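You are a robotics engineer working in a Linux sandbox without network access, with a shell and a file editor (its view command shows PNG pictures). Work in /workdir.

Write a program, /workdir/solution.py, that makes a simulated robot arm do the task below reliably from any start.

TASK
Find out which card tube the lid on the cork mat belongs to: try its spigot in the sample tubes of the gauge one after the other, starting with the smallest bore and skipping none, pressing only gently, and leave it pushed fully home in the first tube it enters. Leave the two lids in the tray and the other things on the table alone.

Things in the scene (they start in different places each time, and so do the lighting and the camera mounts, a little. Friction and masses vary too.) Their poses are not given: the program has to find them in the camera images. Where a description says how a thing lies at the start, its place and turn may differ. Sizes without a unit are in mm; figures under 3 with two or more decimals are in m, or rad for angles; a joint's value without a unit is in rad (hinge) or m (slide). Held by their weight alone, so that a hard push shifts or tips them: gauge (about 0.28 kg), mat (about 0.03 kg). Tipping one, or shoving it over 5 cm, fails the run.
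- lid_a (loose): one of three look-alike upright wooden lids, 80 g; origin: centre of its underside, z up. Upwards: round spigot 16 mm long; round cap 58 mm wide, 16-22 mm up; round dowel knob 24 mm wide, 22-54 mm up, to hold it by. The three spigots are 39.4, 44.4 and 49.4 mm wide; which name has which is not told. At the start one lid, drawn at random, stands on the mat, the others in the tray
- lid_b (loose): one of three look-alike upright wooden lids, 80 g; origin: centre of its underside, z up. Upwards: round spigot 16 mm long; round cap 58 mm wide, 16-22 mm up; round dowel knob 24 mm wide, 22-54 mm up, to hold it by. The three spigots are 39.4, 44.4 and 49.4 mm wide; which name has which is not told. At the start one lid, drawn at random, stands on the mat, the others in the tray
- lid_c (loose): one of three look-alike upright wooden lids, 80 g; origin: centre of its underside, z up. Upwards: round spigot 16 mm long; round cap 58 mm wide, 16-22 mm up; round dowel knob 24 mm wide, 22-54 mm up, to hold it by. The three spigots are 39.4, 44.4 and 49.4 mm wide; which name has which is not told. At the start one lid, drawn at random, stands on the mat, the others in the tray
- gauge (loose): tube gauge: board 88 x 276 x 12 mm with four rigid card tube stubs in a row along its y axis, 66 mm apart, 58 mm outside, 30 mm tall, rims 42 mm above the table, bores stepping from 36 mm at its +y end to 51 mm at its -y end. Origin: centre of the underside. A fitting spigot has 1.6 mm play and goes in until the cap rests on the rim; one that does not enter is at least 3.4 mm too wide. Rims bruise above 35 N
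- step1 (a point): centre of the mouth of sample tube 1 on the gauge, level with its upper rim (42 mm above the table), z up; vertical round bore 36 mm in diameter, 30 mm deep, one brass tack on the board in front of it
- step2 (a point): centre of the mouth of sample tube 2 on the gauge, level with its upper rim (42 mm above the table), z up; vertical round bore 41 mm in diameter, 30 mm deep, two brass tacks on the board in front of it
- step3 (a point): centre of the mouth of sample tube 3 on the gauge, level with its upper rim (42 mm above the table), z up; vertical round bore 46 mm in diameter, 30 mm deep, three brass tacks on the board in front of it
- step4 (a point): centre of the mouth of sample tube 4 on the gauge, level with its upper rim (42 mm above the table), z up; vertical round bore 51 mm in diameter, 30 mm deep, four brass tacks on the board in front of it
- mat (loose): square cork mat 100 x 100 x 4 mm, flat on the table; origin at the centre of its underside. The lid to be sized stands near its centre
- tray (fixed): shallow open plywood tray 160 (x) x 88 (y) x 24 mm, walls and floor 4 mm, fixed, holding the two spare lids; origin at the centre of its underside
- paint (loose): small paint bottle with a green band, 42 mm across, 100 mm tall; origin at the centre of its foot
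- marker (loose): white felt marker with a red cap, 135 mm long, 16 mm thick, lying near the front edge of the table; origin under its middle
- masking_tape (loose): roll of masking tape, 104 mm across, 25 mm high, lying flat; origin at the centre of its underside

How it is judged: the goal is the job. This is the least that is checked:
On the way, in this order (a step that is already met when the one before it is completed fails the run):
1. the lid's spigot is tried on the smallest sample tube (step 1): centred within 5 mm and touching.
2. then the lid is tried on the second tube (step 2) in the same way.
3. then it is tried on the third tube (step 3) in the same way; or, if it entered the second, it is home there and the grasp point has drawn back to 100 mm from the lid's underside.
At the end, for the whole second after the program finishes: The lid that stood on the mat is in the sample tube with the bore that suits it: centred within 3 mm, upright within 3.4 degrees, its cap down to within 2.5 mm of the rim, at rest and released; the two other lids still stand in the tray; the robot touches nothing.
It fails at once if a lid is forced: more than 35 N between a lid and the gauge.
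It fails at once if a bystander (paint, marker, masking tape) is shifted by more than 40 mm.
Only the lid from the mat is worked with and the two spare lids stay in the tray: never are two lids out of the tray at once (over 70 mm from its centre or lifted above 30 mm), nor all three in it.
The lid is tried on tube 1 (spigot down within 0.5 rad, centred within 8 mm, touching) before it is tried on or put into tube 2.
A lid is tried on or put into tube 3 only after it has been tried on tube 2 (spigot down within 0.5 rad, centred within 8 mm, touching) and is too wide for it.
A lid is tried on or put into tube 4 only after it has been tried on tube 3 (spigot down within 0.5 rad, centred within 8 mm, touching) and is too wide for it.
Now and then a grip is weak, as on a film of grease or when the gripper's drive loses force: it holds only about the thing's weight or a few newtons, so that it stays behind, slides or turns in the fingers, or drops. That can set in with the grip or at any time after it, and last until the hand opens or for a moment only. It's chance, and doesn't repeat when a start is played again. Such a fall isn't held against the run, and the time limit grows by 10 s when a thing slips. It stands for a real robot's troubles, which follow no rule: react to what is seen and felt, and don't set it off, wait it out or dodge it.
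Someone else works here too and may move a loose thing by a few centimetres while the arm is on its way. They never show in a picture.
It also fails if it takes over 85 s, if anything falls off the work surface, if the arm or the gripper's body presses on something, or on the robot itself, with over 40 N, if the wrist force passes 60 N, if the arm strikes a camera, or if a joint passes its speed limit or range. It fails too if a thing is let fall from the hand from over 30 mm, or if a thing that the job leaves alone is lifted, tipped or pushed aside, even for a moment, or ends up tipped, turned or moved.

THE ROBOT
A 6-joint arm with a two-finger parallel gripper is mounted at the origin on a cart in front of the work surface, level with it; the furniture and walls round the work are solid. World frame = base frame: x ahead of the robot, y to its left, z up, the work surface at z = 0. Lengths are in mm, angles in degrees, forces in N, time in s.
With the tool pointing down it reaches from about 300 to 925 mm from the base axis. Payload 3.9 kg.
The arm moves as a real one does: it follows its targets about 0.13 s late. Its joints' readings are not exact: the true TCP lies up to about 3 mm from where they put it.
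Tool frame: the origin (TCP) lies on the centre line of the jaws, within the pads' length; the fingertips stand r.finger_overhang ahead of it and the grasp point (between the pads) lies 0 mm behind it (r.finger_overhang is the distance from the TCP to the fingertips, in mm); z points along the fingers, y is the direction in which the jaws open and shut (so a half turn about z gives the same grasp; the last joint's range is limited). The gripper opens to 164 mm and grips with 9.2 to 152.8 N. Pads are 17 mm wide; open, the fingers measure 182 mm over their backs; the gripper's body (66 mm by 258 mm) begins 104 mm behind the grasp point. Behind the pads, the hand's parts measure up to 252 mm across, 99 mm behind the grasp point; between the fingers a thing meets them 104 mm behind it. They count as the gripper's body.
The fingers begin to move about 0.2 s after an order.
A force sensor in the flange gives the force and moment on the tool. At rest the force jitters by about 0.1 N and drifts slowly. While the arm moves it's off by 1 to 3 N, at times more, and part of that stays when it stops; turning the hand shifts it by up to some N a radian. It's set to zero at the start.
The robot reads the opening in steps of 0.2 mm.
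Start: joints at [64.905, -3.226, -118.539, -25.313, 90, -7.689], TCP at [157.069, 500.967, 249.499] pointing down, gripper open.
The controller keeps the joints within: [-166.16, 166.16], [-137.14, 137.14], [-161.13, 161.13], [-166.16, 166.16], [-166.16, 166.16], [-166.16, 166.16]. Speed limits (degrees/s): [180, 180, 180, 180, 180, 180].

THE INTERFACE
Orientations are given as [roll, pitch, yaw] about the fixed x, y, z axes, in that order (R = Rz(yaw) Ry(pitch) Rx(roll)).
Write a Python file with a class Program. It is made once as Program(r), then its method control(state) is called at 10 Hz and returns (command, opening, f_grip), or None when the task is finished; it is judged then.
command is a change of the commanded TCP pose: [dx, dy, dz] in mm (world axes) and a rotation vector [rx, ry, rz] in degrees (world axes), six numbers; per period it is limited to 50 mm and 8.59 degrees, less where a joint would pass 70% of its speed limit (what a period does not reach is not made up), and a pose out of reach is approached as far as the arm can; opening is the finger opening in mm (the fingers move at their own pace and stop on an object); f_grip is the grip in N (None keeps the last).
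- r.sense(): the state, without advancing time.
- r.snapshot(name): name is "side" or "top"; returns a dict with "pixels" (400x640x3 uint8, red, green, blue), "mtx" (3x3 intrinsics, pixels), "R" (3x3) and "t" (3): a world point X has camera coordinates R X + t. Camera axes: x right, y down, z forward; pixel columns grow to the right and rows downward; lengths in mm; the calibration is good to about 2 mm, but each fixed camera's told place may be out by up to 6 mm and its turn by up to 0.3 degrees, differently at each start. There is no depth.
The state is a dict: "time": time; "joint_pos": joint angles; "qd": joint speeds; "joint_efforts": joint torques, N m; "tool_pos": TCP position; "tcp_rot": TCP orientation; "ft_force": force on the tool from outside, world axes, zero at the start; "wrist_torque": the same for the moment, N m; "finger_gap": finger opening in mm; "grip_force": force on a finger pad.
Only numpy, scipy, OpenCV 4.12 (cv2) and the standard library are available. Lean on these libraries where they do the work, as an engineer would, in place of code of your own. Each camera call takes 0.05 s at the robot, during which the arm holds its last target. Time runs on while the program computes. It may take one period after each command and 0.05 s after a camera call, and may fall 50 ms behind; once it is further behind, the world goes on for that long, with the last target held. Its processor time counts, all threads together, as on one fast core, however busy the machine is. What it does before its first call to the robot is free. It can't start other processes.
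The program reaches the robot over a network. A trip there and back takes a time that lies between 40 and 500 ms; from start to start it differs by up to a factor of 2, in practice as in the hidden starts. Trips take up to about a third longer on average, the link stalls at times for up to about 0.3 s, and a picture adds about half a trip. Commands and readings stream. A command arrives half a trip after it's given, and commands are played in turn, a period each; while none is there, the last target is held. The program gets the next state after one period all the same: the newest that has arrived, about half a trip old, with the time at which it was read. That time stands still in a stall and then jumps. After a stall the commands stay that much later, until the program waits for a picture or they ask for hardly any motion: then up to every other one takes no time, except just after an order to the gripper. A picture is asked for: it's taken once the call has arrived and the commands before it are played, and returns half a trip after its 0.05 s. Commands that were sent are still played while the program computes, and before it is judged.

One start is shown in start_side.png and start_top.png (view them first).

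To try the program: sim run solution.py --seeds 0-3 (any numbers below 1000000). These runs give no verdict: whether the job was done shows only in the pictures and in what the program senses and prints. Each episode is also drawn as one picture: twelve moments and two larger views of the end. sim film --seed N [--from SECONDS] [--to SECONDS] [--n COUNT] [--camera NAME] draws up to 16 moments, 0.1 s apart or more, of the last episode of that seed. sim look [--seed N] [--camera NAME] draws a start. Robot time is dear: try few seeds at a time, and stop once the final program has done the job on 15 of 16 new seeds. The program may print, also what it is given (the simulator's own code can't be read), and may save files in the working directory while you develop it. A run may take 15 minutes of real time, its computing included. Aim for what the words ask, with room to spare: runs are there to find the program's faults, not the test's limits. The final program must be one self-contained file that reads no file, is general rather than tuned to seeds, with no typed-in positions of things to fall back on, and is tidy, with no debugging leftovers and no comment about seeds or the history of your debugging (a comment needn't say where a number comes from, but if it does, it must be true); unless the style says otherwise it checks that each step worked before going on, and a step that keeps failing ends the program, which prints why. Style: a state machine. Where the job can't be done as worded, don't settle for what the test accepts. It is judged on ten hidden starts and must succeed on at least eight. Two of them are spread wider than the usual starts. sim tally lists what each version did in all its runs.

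View /workdir/start_side.png

View /workdir/start_top.png

```bash
cd /workdir; ls -la; sim --help; sim run --help; sim look --help; sim film --help; nproc; python3 -V
```

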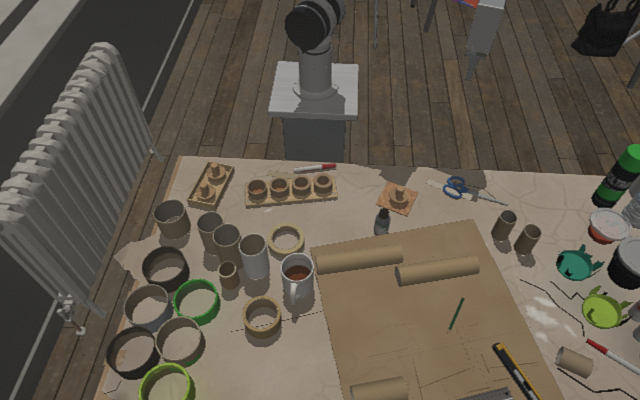

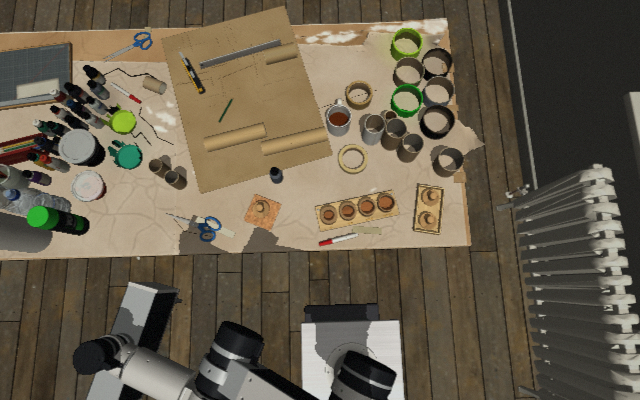

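```text
total 800
drwxr-xr-x  3 agent agent   4096 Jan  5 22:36 .
drwxr-xr-x 23 root  root    4096 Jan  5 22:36 ..
drwxr-xr-x  2 agent agent   4096 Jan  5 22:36 pics
-rw-r--r--  1 agent agent 368923 Jan  1  1970 start_side.png
-rw-r--r--  1 agent agent 432065 Jan  1  1970 start_top.png
usage: sim [-h] {run,look,film,tally} ...

positional arguments:
  {run,look,film,tally}

options:
  -h, --help            show this help message and exit
usage: sim run [-h] [--seeds SEEDS] [--film] program

positional arguments:
  program

options:
  -h, --help     show this help message and exit
  --seeds SEEDS
  --film
usage: sim look [-h] [--seed SEED] [--camera CAMERA]

options:
  -h, --help       show this help message and exit
  --seed SEED
  --camera CAMERA
usage: sim film [-h] [--seed SEED] [--from START] [--to STOP] [--n N]
                [--camera CAMERA]

options:
  -h, --help       show this help message and exit
  --seed SEED
  --from START
  --to STOP
  --n N
  --camera CAMERA
4
Python 3.13.15
```

```bash
cd /workdir; mkdir -p data; cat > cap.py <<'E'
import pickle,time,os,numpy as np
class Program:
    def __init__(s,r): s.r=r
    def control(s,st):
        d={'st':st}
        for n in ('top','side','top'):
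            d[n if n not in d else n+'2']=s.r.snapshot(n); print(n,s.r.sense()['time'])
        print(st, s.r.finger_overhang,[a for a in dir(s.r) if a[0]!='_'])
        for n in('top','side'): print(d[n]['mtx'],-d[n]['R'].T@d[n]['t'])
        f='data/cap_%d.pkl'%time.time_ns(); print(f)
        pickle.dump(d,open(f,'wb'))
E
time sim run cap.py --seeds 0-3; ls data pics; sim look --seed 5; sim tally
```

```text
seed 0: ran (1.92 s)
  peaks (forces smoothed over 0.04 s; joint_speed as a share of its limit): {'wrist_N': 0.04, 'joint_speed': 0.0}
  printed:
    top 0.1417
    side 0.375
    top 0.575
    {'time': 0.0, 'joint_pos': array([  64.90303534,   -3.2228634 , -118.5729176 ,  -25.28848441,
             90.0002948 ,   -7.69334395]), 'qd': array([ 0.0474883 , -0.04983532, -0.11294651, -0.06984323, -0.07473629,
            0.01185358]), 'joint_efforts': array([ 4.22898805e-02, -3.13146507e+01,  2.95137150e+01, -7.83992780e+00,
           -2.08812158e-02,  2.10908595e-02]), 'tool_pos': array([156.91680205, 500.60892451, 249.05695484]), 'tcp_rot': array([-1.79991465e+02,  6.09761174e-02,  7.25963837e+01]), 'ft_force': array([0., 0., 0.]), 'wrist_torque': array([-5.33934054e-05, -7.51262272e-04,  4.54446361e-04]), 'grip_force': 0.0, 'finger_gap': 164.052} 11.0 ['PlanningError', 'finger_overhang', 'sense', 'snapshot']
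    [[403.61543662   0.         323.18578313]
     [  0.         403.61543662 195.39503761]
     [  0.           0.           1.        ]] [ 287.2819998    86.54181716 1354.03328303]
    [[462.14978339   0.         323.19000749]
     [  0.         462.14978339 194.64428714]
     [  0.           0.           1.        ]] [1363.00193423  113.73284403 1083.68714791]
    data/cap_1799188673489850280.pkl
seed 1: ran (1.9 s)
  peaks (forces smoothed over 0.04 s; joint_speed as a share of its limit): {'wrist_N': 0.04, 'joint_speed': 0.0}
  printed:
    top 0.15
    side 0.35
    top 0.55
    {'time': 0.0, 'joint_pos': array([  64.90502085,   -3.22104377, -118.57568657,  -25.29046077,
             90.00085568,   -7.68809216]), 'qd': array([-0.01744612, -0.00406108, -0.09909712, -0.03467073,  0.10595593,
            0.09378591]), 'joint_efforts': array([  0.05369081, -31.38359206,  29.53973587,  -7.83212011,
             0.03721537,   0.04902001]), 'tool_pos': array([156.89166646, 500.60452614, 249.02183833]), 'tcp_rot': array([-1.79990566e+02,  6.34906200e-02,  7.25931178e+01]), 'ft_force': array([0., 0., 0.]), 'wrist_torque': array([0.00870756, 0.0058047 , 0.0032811 ]), 'grip_force': 0.0, 'finger_gap': 164.052} 11.0 ['PlanningError', 'finger_overhang', 'sense', 'snapshot']
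    [[403.61543662   0.         323.18578313]
     [  0.         403.61543662 195.39503761]
     [  0.           0.           1.        ]] [ 287.05823005   75.85122261 1349.54953059]
    [[462.14978339   0.         323.19000749]
     [  0.         462.14978339 194.64428714]
     [  0.           0.           1.        ]] [1380.58423867  118.72444683 1106.88971173]
    data/cap_1799188673046050268.pkl
seed 2: ran (1.97 s)
  peaks (forces smoothed over 0.04 s; joint_speed as a share of its limit): {'wrist_N': 0.04, 'joint_speed': 0.0}
  printed:
    top 0.2333
    side 0.425
    top 0.625
    {'time': 0.0, 'joint_pos': array([  64.90769334,   -3.22097581, -118.57440957,  -25.28866957,
             89.99869549,   -7.68649925]), 'qd': array([-0.02915584, -0.06268783,  0.04080069,  0.00311684,  0.06045682,
           -0.05719194]), 'joint_efforts': array([ 4.24787488e-02, -3.14299352e+01,  2.95116604e+01, -7.84097588e+00,
           -1.61107066e-02, -3.78099487e-02]), 'tool_pos': array([156.87867037, 500.6077915 , 249.02638846]), 'tcp_rot': array([-1.79992630e+02,  6.43567483e-02,  7.25941975e+01]), 'ft_force': array([0., 0., 0.]), 'wrist_torque': array([-0.00013367,  0.00126502,  0.00095394]), 'grip_force': 0.0, 'finger_gap': 164.052} 11.0 ['PlanningError', 'finger_overhang', 'sense', 'snapshot']
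    [[403.61543662   0.         323.18578313]
     [  0.         403.61543662 195.39503761]
     [  0.           0.           1.        ]] [ 273.3301527    68.32665702 1378.41850221]
    [[462.14978339   0.         323.19000749]
     [  0.         462.14978339 194.64428714]
     [  0.           0.           1.        ]] [1385.66331026  113.67179498 1101.9767856 ]
    data/cap_1799188673271838391.pkl
seed 3: ran (1.74 s)
  peaks (forces smoothed over 0.04 s; joint_speed as a share of its limit): {'wrist_N': 0.04, 'joint_speed': 0.0}
  printed:
    top 0.1167
    side 0.25
    top 0.4167
    {'time': 0.0, 'joint_pos': array([  64.90576764,   -3.22133306, -118.57639268,  -25.28889521,
             90.00352797,   -7.68913835]), 'qd': array([-0.04461983,  0.02630266, -0.00863587,  0.02180871, -0.01499043,
           -0.03514081]), 'joint_efforts': array([-1.52419050e-03, -3.15077963e+01,  2.94998161e+01, -7.78199269e+00,
            8.69854215e-03, -7.47835433e-03]), 'tool_pos': array([156.86701522, 500.60022891, 249.01168924]), 'tcp_rot': array([-1.79987651e+02,  6.50974630e-02,  7.25949110e+01]), 'ft_force': array([0., 0., 0.]), 'wrist_torque': array([-0.00685498,  0.00107368,  0.00522572]), 'grip_force': 0.0, 'finger_gap': 164.052} 11.0 ['PlanningError', 'finger_overhang', 'sense', 'snapshot']
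    [[403.61543662   0.         323.18578313]
     [  0.         403.61543662 195.39503761]
     [  0.           0.           1.        ]] [ 288.58046302   67.90053559 1373.33540711]
    [[462.14978339   0.         323.19000749]
     [  0.         462.14978339 194.64428714]
     [  0.           0.           1.        ]] [1362.61592213  111.21506601 1098.67329238]
    data/cap_1799188673118391971.pkl
4 run
data:
cap_1799188673046050268.pkl
cap_1799188673118391971.pkl
cap_1799188673271838391.pkl
cap_1799188673489850280.pkl

pics:
picture: /workdir/pics/look_1.png
version 1, cap.py: 4 runs, on seeds 0-3; peak wrist force 0 N, highest fall 0 mm, largest shift of a thing to be left alone 0 mm
The program as it stands hasn't run.

real	0m12.625s
user	0m0.053s
sys	0m0.009s
```

```bash
cd /workdir; cd data; mv *850280.pkl s0.pkl; mv *050268.pkl s1.pkl; mv *838391.pkl s2.pkl; mv *391971.pkl s3.pkl; cd ..
cat > v.py <<'E'
import pickle,cv2,numpy as np
for cam,(x0,x1,y0,y1) in (('top',(200,480,150,270)),('side',(170,450,130,250))):
    ims=[]
    for i in range(4):
        d=pickle.load(open(f'data/s{i}.pkl','rb'))
        ims.append(cv2.resize(d[cam]['pixels'][y0:y1,x0:x1,::-1],None,fx=3.5,fy=3.5,interpolation=cv2.INTER_CUBIC))
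        print(np.std(d['top']['pixels'].astype(float)-d['top2']['pixels']))
    cv2.imwrite(f'pics/{cam}.png',np.vstack([np.hstack(ims[:2]),np.hstack(ims[2:])]))
E
python3 v.py; python3 -c "import cv2;print(cv2.imread('pics/look_1.png').shape)"; sim look --seed 6 --camera top
```

View /workdir/pics/top.png

View /workdir/pics/side.png

View /workdir/pics/look_1.png

```text
2.531583680477332
2.5749675485867694
2.5580109492065866
2.580524982903962
2.531583680477332
2.5749675485867694
2.5580109492065866
2.580524982903962
(400, 640, 3)
picture: /workdir/pics/look_2.png
```

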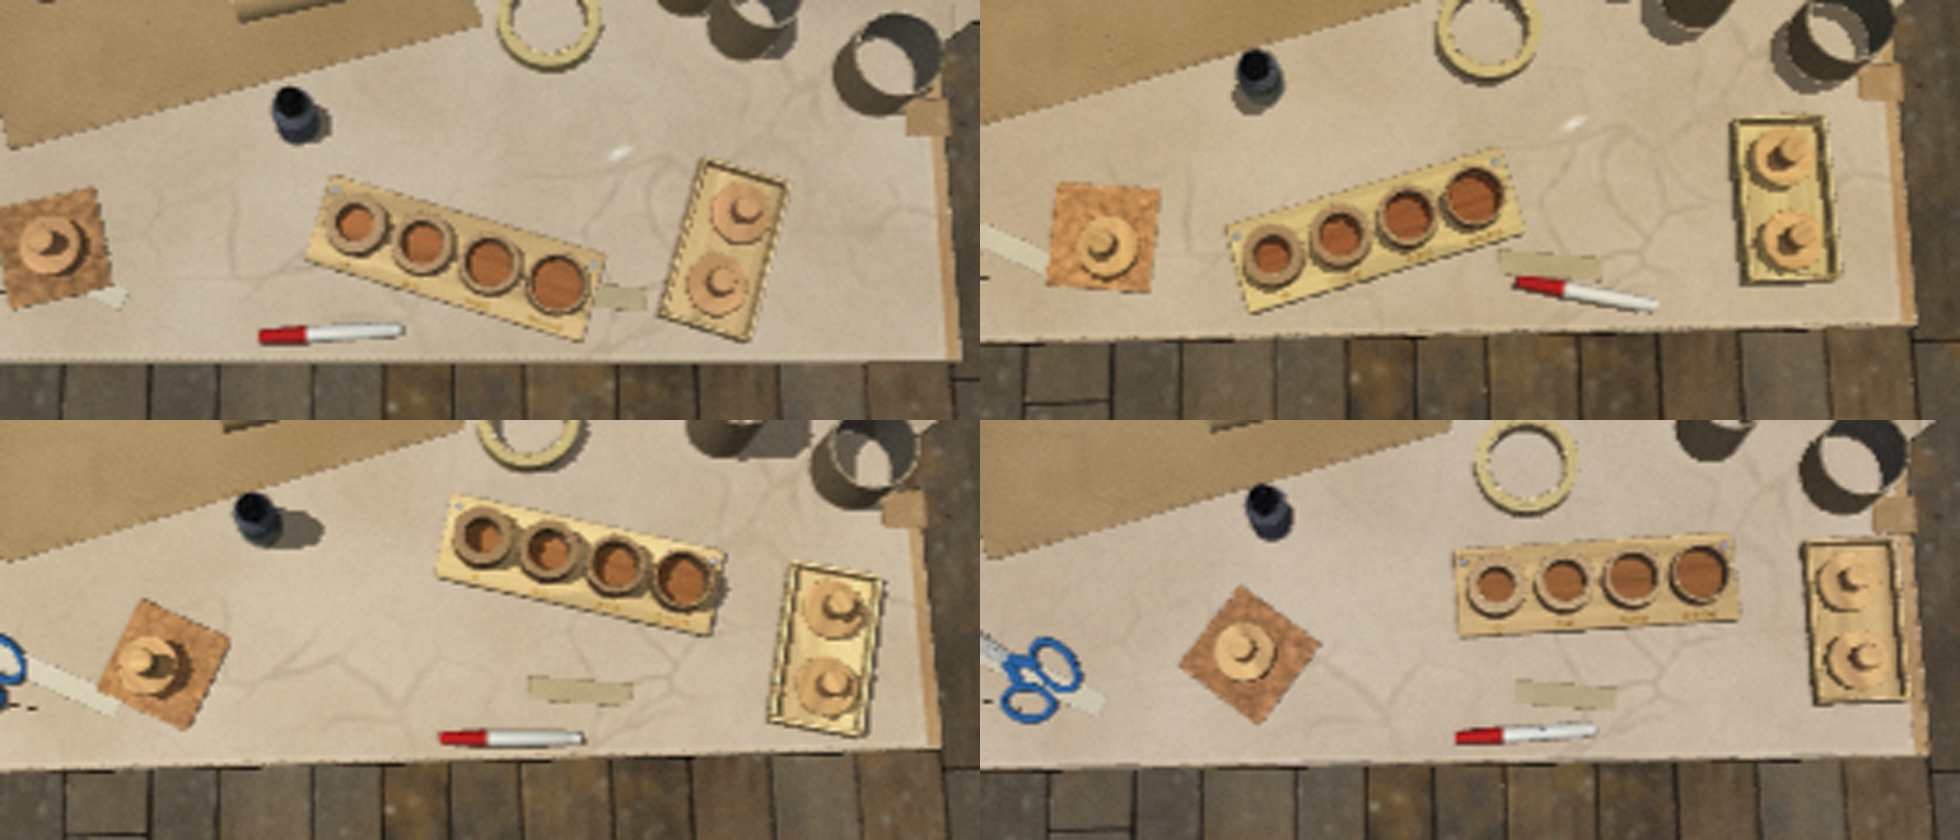

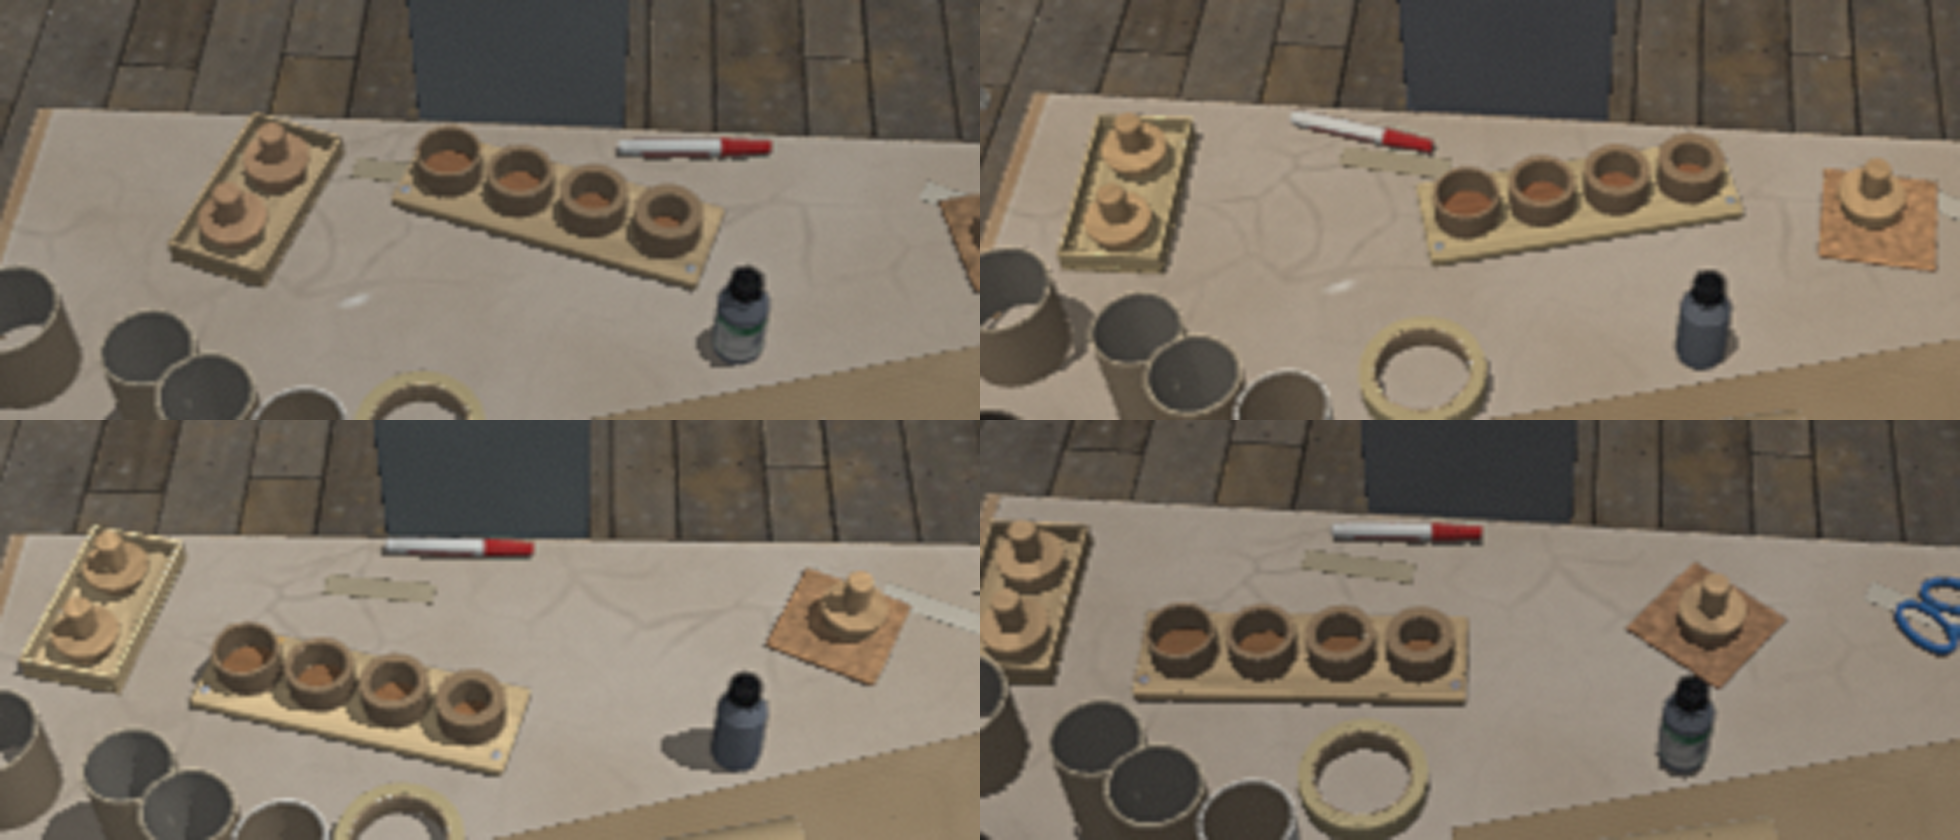

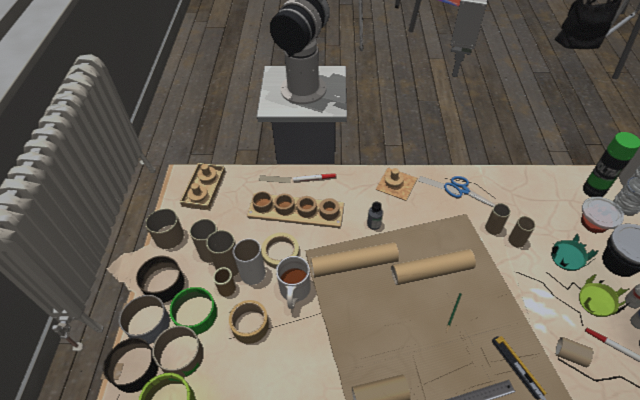

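```bash
cd /workdir; sim run cap.py --seeds 4-15 > cap.log; python3 - <<'E'
import re,os
t=open('cap.log').read()
for s,f in zip(re.findall(r'seed (\d+): ran',t),re.findall(r'(data/cap_\d+.pkl)',t)): os.rename(f,f'data/s{s}.pkl')
E
grep -E "^seed|top |side " cap.log | paste - - - - 
cat > v.py <<'E'
import pickle,cv2,numpy as np
ims=[]
for i in range(16):
    d=pickle.load(open(f'data/s{i}.pkl','rb'))['top']
    X,Y=np.meshgrid(np.arange(720,300,-1.5),np.arange(480,-420,-1.5),indexing='ij')
    P=np.stack([X,Y,0*X+10],-1)@d['R'].T+d['t']; p=P@d['mtx'].T; p=(p[...,:2]/p[...,2:]).astype('f4')
    ims.append(cv2.remap(d['pixels'],p,None,cv2.INTER_CUBIC)[...,::-1])
cv2.imwrite('pics/top.png',np.vstack([np.hstack(ims[i:i+3]) for i in range(0,15,3)]))
d=pickle.load(open(f'data/s1.pkl','rb'))
cv2.imwrite('pics/side.png',cv2.resize(np.vstack([d['side']['pixels'][160:215,285:455,::-1],d['top']['pixels'][188:243,205:375,::-1]]),None,fx=10,fy=10,interpolation=cv2.INTER_NEAREST))
E
python3 v.py
```

View /workdir/pics/top.png

View /workdir/pics/side.png

```text
seed 4: ran (1.71 s)	    top 0.1167	    side 0.2333	    top 0.375
seed 5: ran (1.99 s)	    top 0.1167	    side 0.4833	    top 0.65
seed 6: ran (1.81 s)	    top 0.1333	    side 0.3	    top 0.4667
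seed 7: ran (1.7 s)	    top 0.1	    side 0.2417	    top 0.375
seed 8: ran (1.86 s)	    top 0.1583	    side 0.3583	    top 0.5083
seed 9: ran (1.77 s)	    top 0.1167	    side 0.2833	    top 0.425
seed 10: ran (1.75 s)	    top 0.1167	    side 0.2667	    top 0.4167
seed 11: ran (1.83 s)	    top 0.1167	    side 0.2667	    top 0.4833
seed 12: ran (1.7 s)	    top 0.1	    side 0.2417	    top 0.3667
seed 13: ran (1.74 s)	    top 0.1	    side 0.25	    top 0.4083
seed 14: ran (1.7 s)	    top 0.1167	    side 0.2417	    top 0.375
seed 15: ran (1.82 s)	    top 0.1417	    side 0.325	    top 0.4917
```

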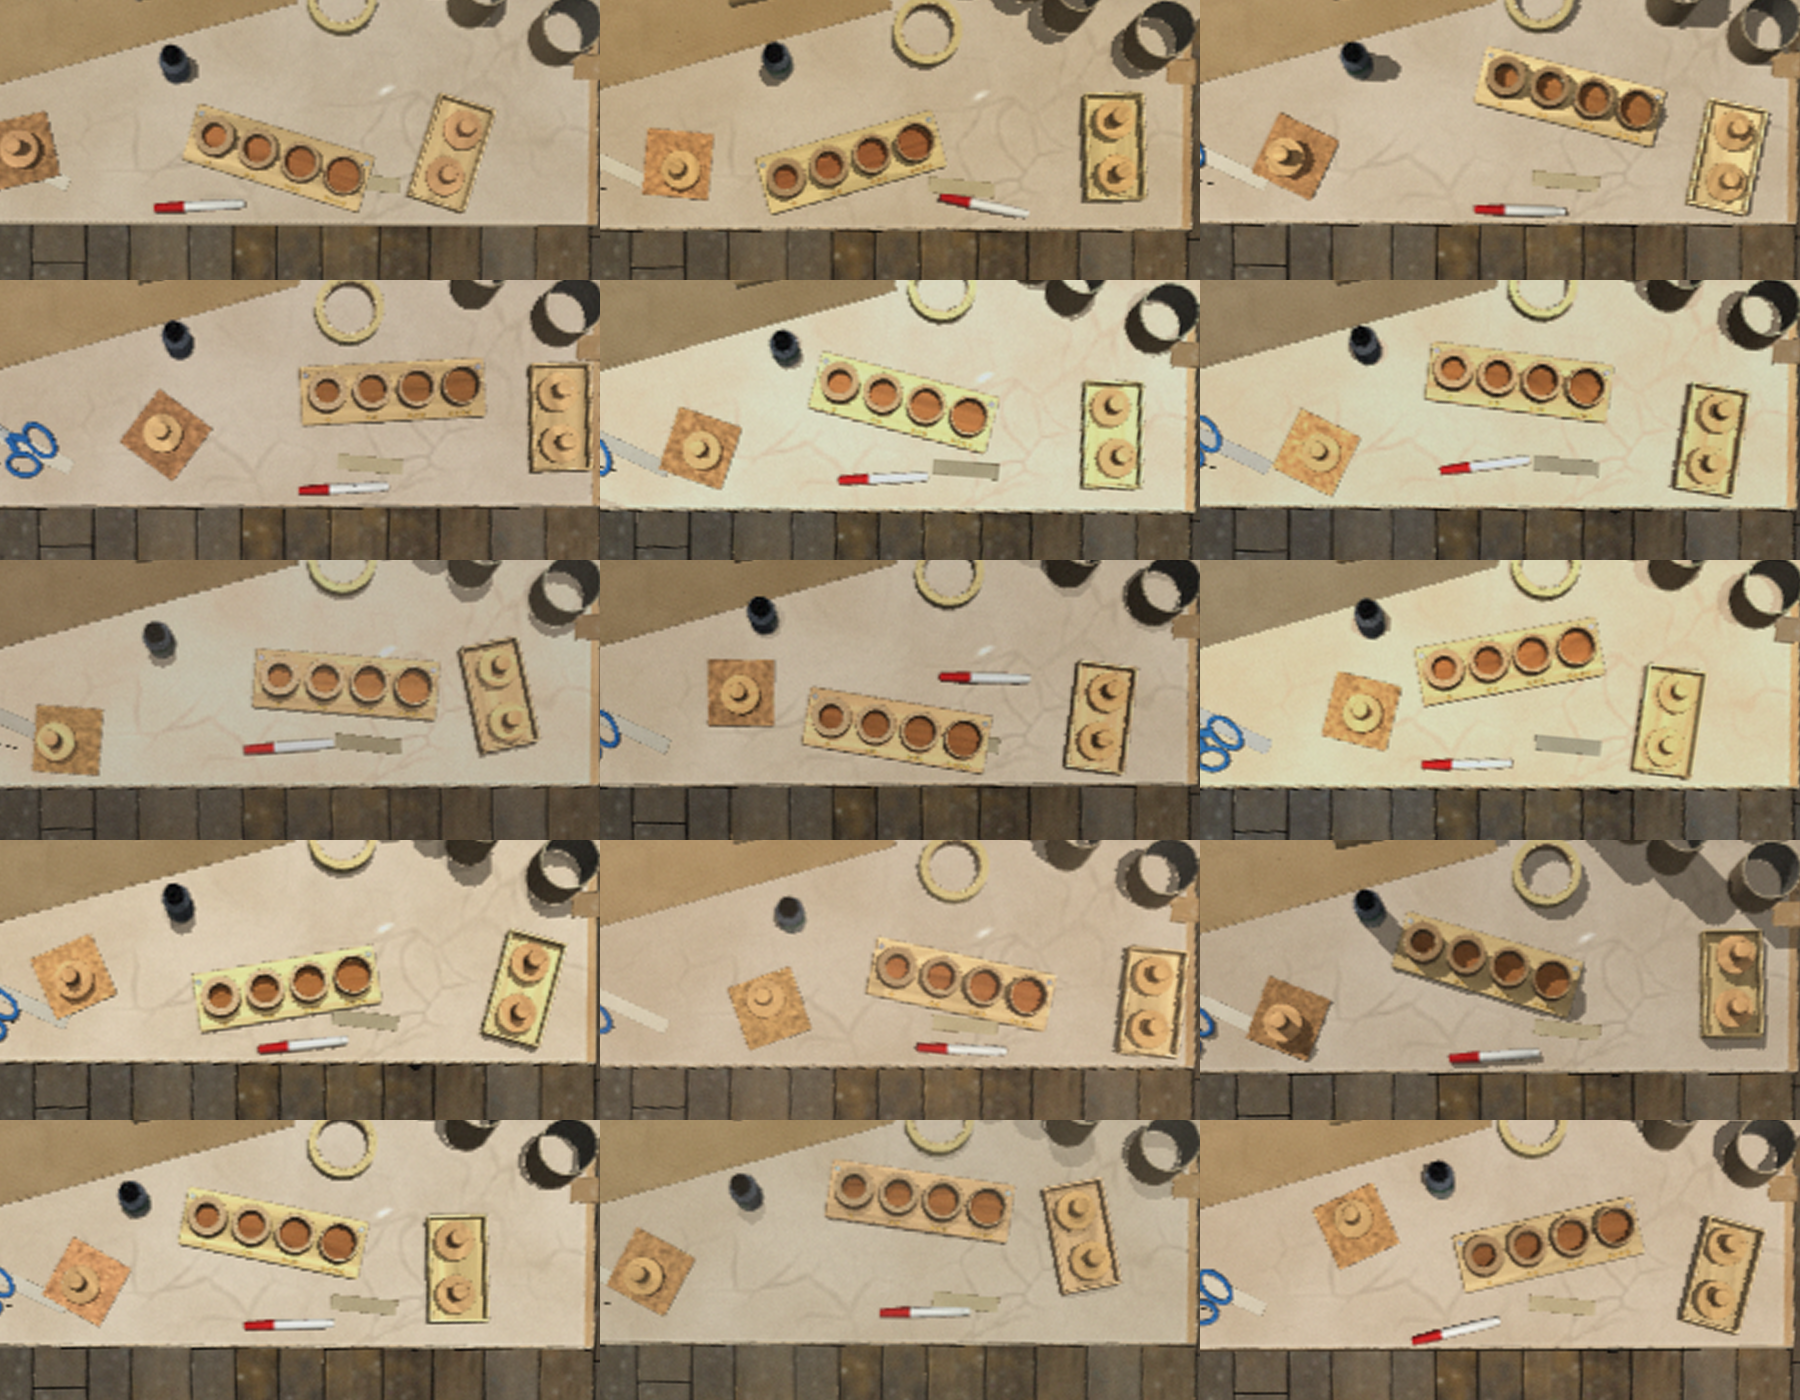

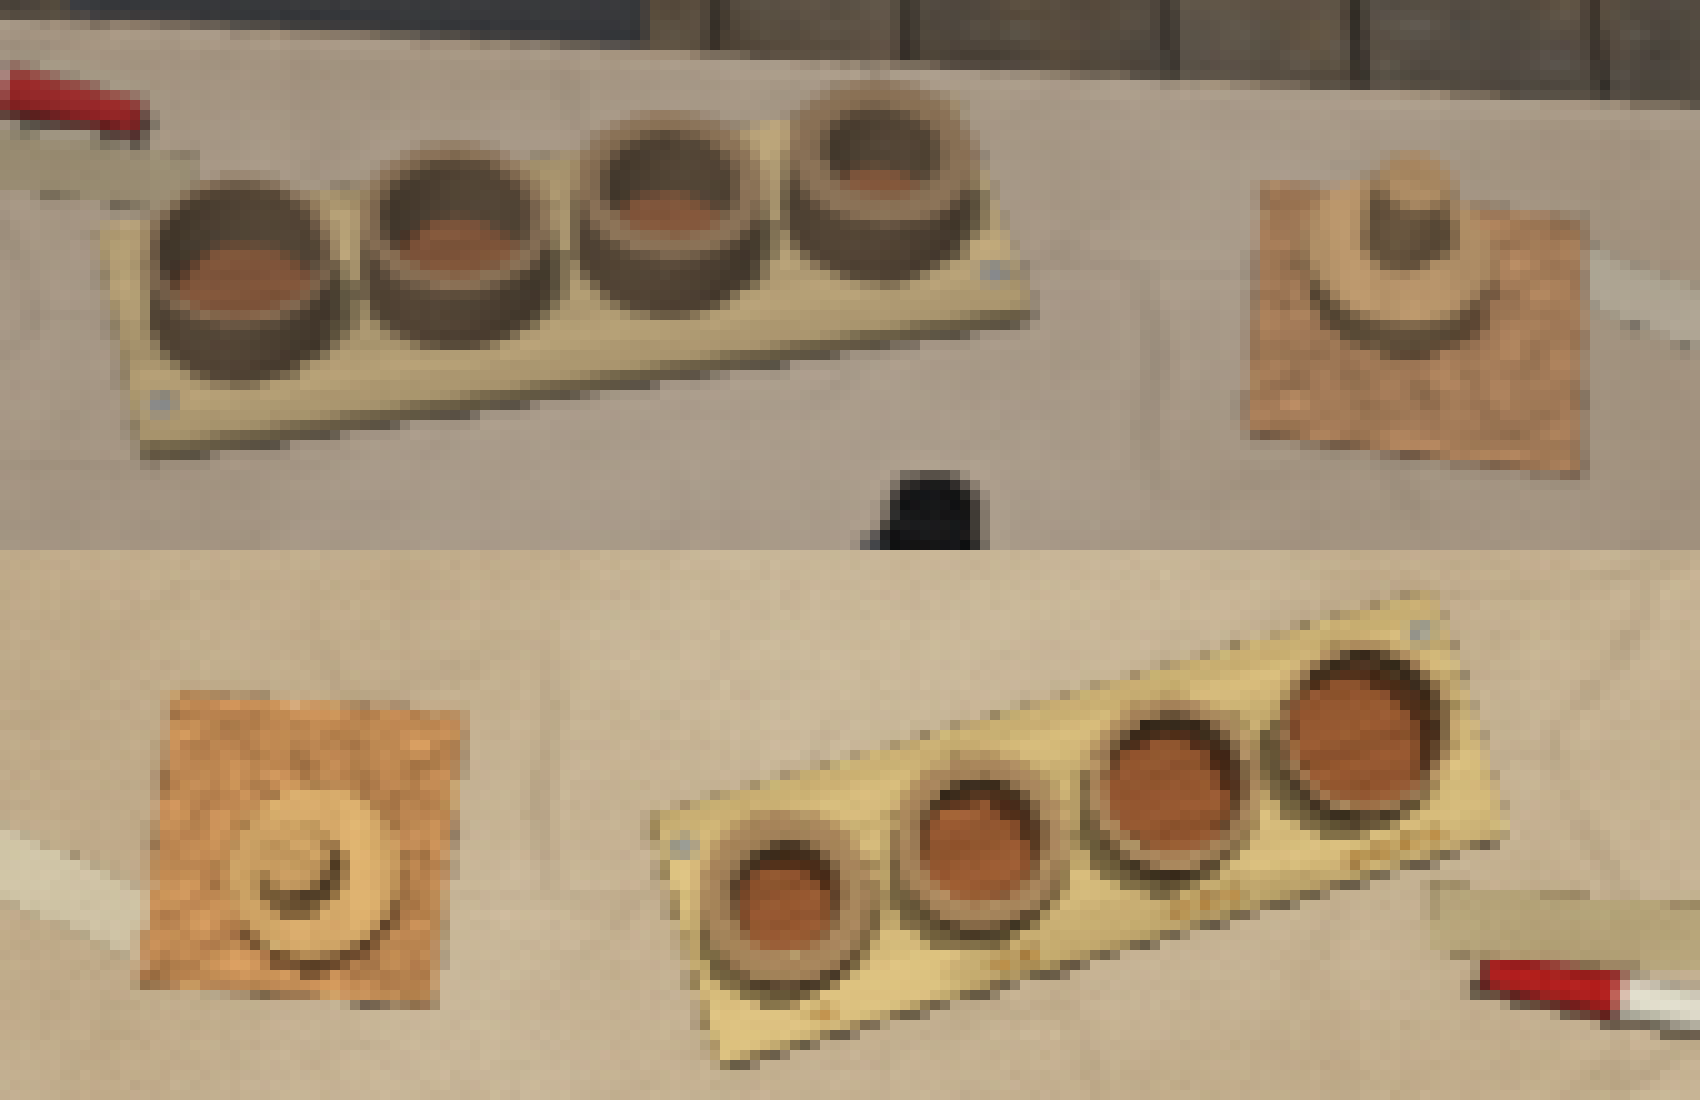

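```bash
cd /workdir; cat > vis.py <<'E'
import cv2
import numpy as np
from scipy.optimize import least_squares
from scipy.spatial.transform import Rotation

cv2.setNumThreads(1)

# Sizes of the things, mm.
BORES = (36.0, 41.0, 46.0, 51.0)
TUBE_PITCH, TUBE_RADIUS, RIM_Z = 66.0, 29.0, 42.0
BOARD_HALF, BOARD_Z = (44.0, 138.0), 12.0
MAT_HALF, MAT_Z = (50.0, 50.0), 4.0
SPIGOT_RADIUS, SPIGOT_LENGTH = 22.2, 16.0
CAP_RADIUS, CAP_TOP = 29.0, 22.0
KNOB_RADIUS, KNOB_TOP = 12.0, 54.0

# Rough colours of the faces. They guide the coarse search; the fine fit solves for its own.
COLOURS = {
    "table": (190, 170, 145), "cork": (185, 128, 78),
    "board": (200, 170, 110), "board_edge": (95, 80, 52),
    "rim": (168, 130, 88), "tube_wall": (80, 65, 48), "bore_wall": (75, 60, 44), "bore_floor": (150, 90, 50),
    "cap": (205, 162, 104), "knob": (205, 162, 104),
    "cap_wall": (100, 80, 52), "knob_wall": (100, 80, 52), "spigot_wall": (95, 76, 50),
}


def unit(angle):
    return np.array([np.cos(angle), np.sin(angle)])


def tube_centre(gauge, tube):
    """Centre (x, y) of a tube, counted from 0, for a gauge pose (x, y, yaw)."""
    return gauge[:2] + (1.5 - tube) * TUBE_PITCH * unit(gauge[2] + np.pi / 2)


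class View:
    """A picture with its calibration."""

    def __init__(self, shot):
        self.image = shot["pixels"].astype(np.float32)
        self.matrix = shot["mtx"] @ shot["R"]
        self.eye = -shot["R"].T @ shot["t"]

    def project(self, points):
        p = (np.asarray(points) - self.eye) @ self.matrix.T
        return p[..., :2] / p[..., 2:]

    def on_plane(self, pixels, z):
        pixels = np.asarray(pixels, float)
        ray = np.concatenate([pixels, np.ones_like(pixels[..., :1])], -1) @ np.linalg.inv(self.matrix).T
        return self.eye[:2] + ray[..., :2] / ray[..., 2:] * (z - self.eye[2])

    def pixels_round(self, centre, reach):
        """All pixels of the box that shows the things within reach of a place on the table."""
        corners = self.project([(centre[0] + dx, centre[1] + dy, z)
                                for dx in (-reach, reach) for dy in (-reach, reach) for z in (0, 130)])
        size = self.image.shape[1::-1]
        (u0, v0), (u1, v1) = (np.clip(c, 0, size).astype(int) for c in (corners.min(0), corners.max(0)))
        return np.stack(np.meshgrid(np.arange(u0, u1), np.arange(v0, v1)), -1)

    def colours_at(self, pixels):
        return self.image[pixels[..., 1], pixels[..., 0]]


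class Canvas:
    """Draws upright solids, back to front, as the share each face has of each pixel."""
    EDGE = 4.5  # blur of an edge, mm

    def __init__(self, view, pixels):
        self.eye = view.eye
        as_complex = np.array([1, 1j])
        self.foot = (view.on_plane(pixels, 0) @ as_complex)
        self.slope = (view.on_plane(pixels, 1) @ as_complex) - self.foot
        self.clear()

    def clear(self):
        self.layers = [("table", np.ones(self.foot.shape))]
        return self

    def inside(self, distance):
        return 0.5 - 0.5 * np.tanh(distance * (2.4 / self.EDGE))

    def disc(self, centre, radius, z):
        return self.inside(np.abs(self.foot + self.slope * z - complex(*centre[:2])) - radius)

    def cylinder(self, centre, radius, z0, z1):
        nearest = ((complex(*centre[:2]) - self.foot) / self.slope).real
        return self.disc(centre, radius, np.clip(nearest, z0, z1))

    def rectangle(self, pose, half, z):
        p = (self.foot + self.slope * z - complex(*pose[:2])) * np.exp(-1j * pose[2])
        return self.inside(np.maximum(np.abs(p.real) - half[0], np.abs(p.imag) - half[1]))

    def paint(self, face, cover):
        self.layers.append((face, cover))

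    def mat(self, pose):
        self.paint("cork", self.rectangle(pose, MAT_HALF, MAT_Z))
        return self

    def gauge(self, pose):
        self.paint("board_edge", self.rectangle(pose, BOARD_HALF, 0))
        self.paint("board", self.rectangle(pose, BOARD_HALF, BOARD_Z))
        centres = [tube_centre(pose, i) for i in range(len(BORES))]
        for centre, bore in sorted(zip(centres, BORES), key=lambda t: -np.linalg.norm(t[0] - self.eye[:2])):
            mouth = self.disc(centre, bore / 2, RIM_Z)
            self.paint("tube_wall", self.cylinder(centre, TUBE_RADIUS, BOARD_Z, RIM_Z))
            self.paint("rim", self.disc(centre, TUBE_RADIUS, RIM_Z))
            self.paint("bore_wall", mouth)
            self.paint("bore_floor", np.minimum(mouth, self.disc(centre, bore / 2, BOARD_Z)))
        return self

    def lid(self, place):
        z = place[2]
        self.paint("spigot_wall", self.cylinder(place, SPIGOT_RADIUS, z, z + SPIGOT_LENGTH))
        self.paint("cap_wall", self.cylinder(place, CAP_RADIUS, z + SPIGOT_LENGTH, z + CAP_TOP))
        self.paint("cap", self.disc(place, CAP_RADIUS, z + CAP_TOP))
        self.paint("knob_wall", self.cylinder(place, KNOB_RADIUS, z + CAP_TOP, z + KNOB_TOP))
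        self.paint("knob", self.disc(place, KNOB_RADIUS, z + KNOB_TOP))
        return self

    def shares(self):
        shares, covered = {}, 0.0
        for face, cover in reversed(self.layers):
            share = np.maximum(cover - covered, 0)
            shares[face] = shares.get(face, 0) + share
            covered = covered + share
        return shares


def outline(view, draw, pose, reach, margin):
    """A box of pixels round a thing, the faces' shares of them, and a mask of the thing with a margin."""
    pixels = view.pixels_round(pose, reach)
    shares = draw(Canvas(view, pixels), pose).shares()
    kernel = cv2.getStructuringElement(cv2.MORPH_ELLIPSE, (2 * margin + 1,) * 2)
    mask = cv2.dilate((shares["table"] < 0.5).astype(np.uint8), kernel)
    u, v, w, h = cv2.boundingRect(mask)
    box = np.s_[v:v + h, u:u + w]
    return pixels[box], {face: s[box] for face, s in shares.items()}, mask[box]


def search(view, draw, poses, reach, spread, z, margin=3):
    """Slide a drawing of each pose over the picture by up to `spread` mm. Gives the best (score, pose)."""
    best = (-1.0, poses[0])
    for pose in poses:
        pixels, shares, mask = outline(view, draw, pose, reach, margin)
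        template = sum(s[..., None] * COLOURS[face] for face, s in shares.items()).astype(np.float32)
        anchor = view.project([pose[0], pose[1], z])
        slack = np.abs(view.project([pose[0] + spread[0], pose[1] + spread[1], z]) - anchor).astype(int) + 1
        u0, v0 = np.maximum(pixels[0, 0] - slack, 0)
        u1, v1 = pixels[-1, -1] + slack + 1
        scores = cv2.matchTemplate(view.image[v0:v1, u0:u1], template, cv2.TM_CCOEFF_NORMED, mask=mask)
        _, score, _, at = cv2.minMaxLoc(np.nan_to_num(scores, nan=0, posinf=0, neginf=0))
        if score > best[0]:
            best = (score, np.append(view.on_plane(anchor + at + (u0, v0) - pixels[0, 0], z), pose[2]))
    return best


def fit(view, pixels, draw, start, scale):
    """Refine parameters until the drawing matches the pixels. Gives them and the share of variance explained."""
    canvas, seen = Canvas(view, pixels), view.colours_at(pixels).astype(float)
    weights = np.ones((len(seen), 1))

    def misfit(step):
        basis = np.stack(list(draw(canvas.clear(), start + step * scale).shares().values()), -1)
        weighted = basis * weights ** 2
        colours = np.linalg.solve(weighted.T @ basis + 1e-4 * np.eye(basis.shape[1]), weighted.T @ seen)
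        return basis @ colours - seen

    step = np.zeros(len(start))
    for _ in range(3):
        step = least_squares(lambda s: (misfit(s) * weights).ravel(), step, max_nfev=5, ftol=1e-3).x
        error = np.linalg.norm(misfit(step), axis=1, keepdims=True)
        weights = 1 / np.sqrt(1 + (error / (2.5 * np.median(error) + 1)) ** 2)
    spread = seen - np.average(seen, 0, weights[:, 0] ** 2)
    return start + step * scale, 1 - np.sum((error * weights) ** 2) / np.sum((spread * weights) ** 2)

def fit_flat(view,draw,pose,reach):
    pixels,_,mask=outline(view,draw,pose,reach,2)
    return fit(view,pixels[mask>0],draw,pose,np.array([1,1,.01]))

def fit_lid(view,place,backdrop):
    pixels,_,mask=outline(view,Canvas.lid,place,40,2)
    xy,q=fit(view,pixels[mask>0],lambda c,p:backdrop(c).lid((*p,place[2])),place[:2],1.0)
    return np.append(xy,place[2]),q
E
cat > t1.py <<'E'
from vis import *
import pickle,time
np.set_printoptions(precision=2,suppress=True,linewidth=200)
def survey(top,side,pr=print):
    t=time.process_time()
    s,g=search(top,Canvas.gauge,[np.array([550,0,a]) for a in np.radians(np.arange(-90,90,7.5))],150,(250,550),25)
    t1=time.process_time()
    g1,q1=fit_flat(top,Canvas.gauge,g,155); t2=time.process_time();g2,q2=fit_flat(top,Canvas.gauge,g1+[0,0,np.pi],155)
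    ss,gs=search(side,Canvas.gauge,[g1],155,(30,30),25); gs,qs=fit_flat(side,Canvas.gauge,gs,155)
    pr('G',np.r_[s,q1,q2,ss,qs],g1,(gs-g1)*[1,1,57.3],np.r_[t1-t,t2-t1])
    ml=lambda c,p:c.mat(p).lid((p[0],p[1],4))
    s,m=search(top,ml,[np.array([550,0,a]) for a in np.radians(np.arange(0,90,10))],80,(250,600),4,5)
    sl,l=search(side,lambda c,p:c.lid(p),[np.array([*m[:2],4])],40,(35,35),26,0)
    ms,qm=fit_flat(side,lambda c,p:c.mat(p).lid(l),m+(gs-g1),80)
    ls,ql=fit_lid(side,l,lambda c:c.mat(ms))
    l=ls-[*(gs-g1)[:2],0]
    mt,qmt=fit_flat(top,lambda c,p:c.mat(p).lid(l),m,80)
    lt,qlt=fit_lid(top,l,lambda c:c.mat(mt))
    pr('   M',np.r_[s,sl,qm,ql,qmt,qlt],mt,(ms-mt)[:2],(ls-lt)[:2])
    return g1,gs,mt,ms,lt,ls
if __name__=='__main__':
  for i in range(16):
    d=pickle.load(open(f'data/s{i}.pkl','rb'));print(i,end=' ')
    survey(View(d['top']),View(d['side']))
E
OMP_NUM_THREADS=1 python3 t1.py
```

```text
0 G [0.75 0.89 0.79 0.9  0.98] [483.85  62.38  -0.3 ] [-6.11  3.59  0.31] [1.54 0.08]
   M [0.72 0.89 0.88 0.92 0.86 0.86] [495.54 450.26   0.22] [-6.04  3.08] [-8.23  3.95]
1 G [0.9  0.93 0.86 0.93 0.98] [477.06 104.89   0.27] [ 5.14 -7.87 -0.11] [1.51 0.08]
   M [0.69 0.88 0.89 0.93 0.81 0.79] [475.31 365.36   1.48] [ 8.6  -7.19] [ 7.01 -7.43]
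2 G [0.82 0.86 0.78 0.87 0.94] [576.03 -74.64  -0.25] [7.09 4.89 0.48] [1.45 0.08]
   M [0.61 0.78 0.86 0.84 0.78 0.72] [487.07 337.88   1.12] [7.74 1.02] [5.85 0.19]
3 G [0.76 0.96 0.89 0.95 0.98] [ 553.64 -108.15    0.05] [ 1.15  5.85 -0.35] [1.39 0.07]
   M [0.8  0.93 0.91 0.9  0.9  0.86] [488.75 232.39   0.92] [6.36 5.27] [4.32 5.05]
4 G [0.9  0.97 0.91 0.94 0.99] [537.16  24.89  -0.26] [ 6.71 -4.51  0.53] [1.32 0.06]
   M [0.81 0.93 0.9  0.96 0.88 0.92] [469.15 331.24   1.24] [ 6.39 -4.08] [ 3.7  -4.14]
5 G [0.92 0.95 0.88 0.95 0.99] [568.06   2.41  -0.13] [ 1.04 -0.7   0.41] [1.13 0.07]
   M [0.8  0.93 0.89 0.96 0.86 0.89] [462.94 307.16   1.11] [ 1.6 -0.3] [-1.75 -0.29]
6 G [0.69 0.93 0.83 0.96 0.98] [533.78 -37.98  -0.07] [ 4.31  9.29 -0.13] [1.51 0.09]
   M [0.68 0.92 0.91 0.94 0.87 0.9 ] [451.09 380.78  -0.06] [9.58 7.39] [7.66 7.77]
7 G [0.82 0.95 0.87 0.92 0.98] [465.32  35.21  -0.16] [-2.81  0.17  0.04] [1.38 0.05]
   M [0.79 0.93 0.85 0.95 0.89 0.9 ] [521.64 270.34  -0.01] [ 0.87 -1.33] [-2.44  0.11]
8 G [0.81 0.95 0.88 0.95 0.98] [568.84  16.31   0.17] [-2.36 -4.   -0.13] [0.95 0.05]
   M [0.77 0.88 0.88 0.94 0.89 0.84] [495.18 239.13   1.32] [ 0.53 -3.81] [-2.09 -3.14]
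9 G [0.78 0.92 0.84 0.91 0.98] [497.48  50.65   0.16] [-5.44 -0.6   0.74] [1.27 0.09]
   M [0.71 0.91 0.89 0.94 0.8  0.78] [516.4  371.76   0.41] [-5.97 -1.11] [-7.07 -1.55]
10 G [0.75 0.93 0.85 0.92 0.96] [504.7  -60.31  -0.21] [-1.15  3.75  0.25] [1.12 0.07]
   M [0.79 0.88 0.83 0.9  0.84 0.72] [468.44 227.12   0.34] [-0.84  4.18] [-3.67  5.01]
11 G [0.75 0.74 0.61 0.73 0.85] [533.44  49.52  -0.28] [12.21 -2.82  0.3 ] [1.09 0.05]
   M [0.67 0.51 0.79 0.73 0.75 0.84] [452.14 347.97   1.21] [13.43 -2.03] [13.41 -0.08]
12 G [0.72 0.95 0.86 0.94 0.98] [551.48  71.05  -0.2 ] [-2.28 -4.42  0.48] [1.07 0.06]
   M [0.75 0.95 0.9  0.94 0.81 0.82] [479.18 352.25   1.06] [-1.87 -5.27] [-4.25 -5.5 ]
13 G [0.9  0.95 0.86 0.94 0.98] [599.08   0.89  -0.15] [-12.2   -1.44   0.06] [1.42 0.07]
   M [0.74 0.94 0.89 0.95 0.84 0.84] [493.71 405.89   1.07] [-10.7   -0.86] [-13.68  -0.15]
14 G [0.81 0.94 0.85 0.9  0.97] [534.42 -41.7    0.22] [  7.14 -10.67  -0.02] [1.46 0.09]
   M [0.8  0.85 0.87 0.86 0.85 0.73] [562.92 248.06   0.42] [  8.94 -12.4 ] [  7.16 -11.91]
15 G [0.82 0.93 0.84 0.92 0.98] [507.27 -23.31  -0.27] [-1.81  0.82 -0.09] [1.36 0.07]
   M [0.77 0.93 0.89 0.93 0.89 0.86] [504.25 307.88   1.42] [ 1.45 -0.22] [-0.86  0.41]
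```

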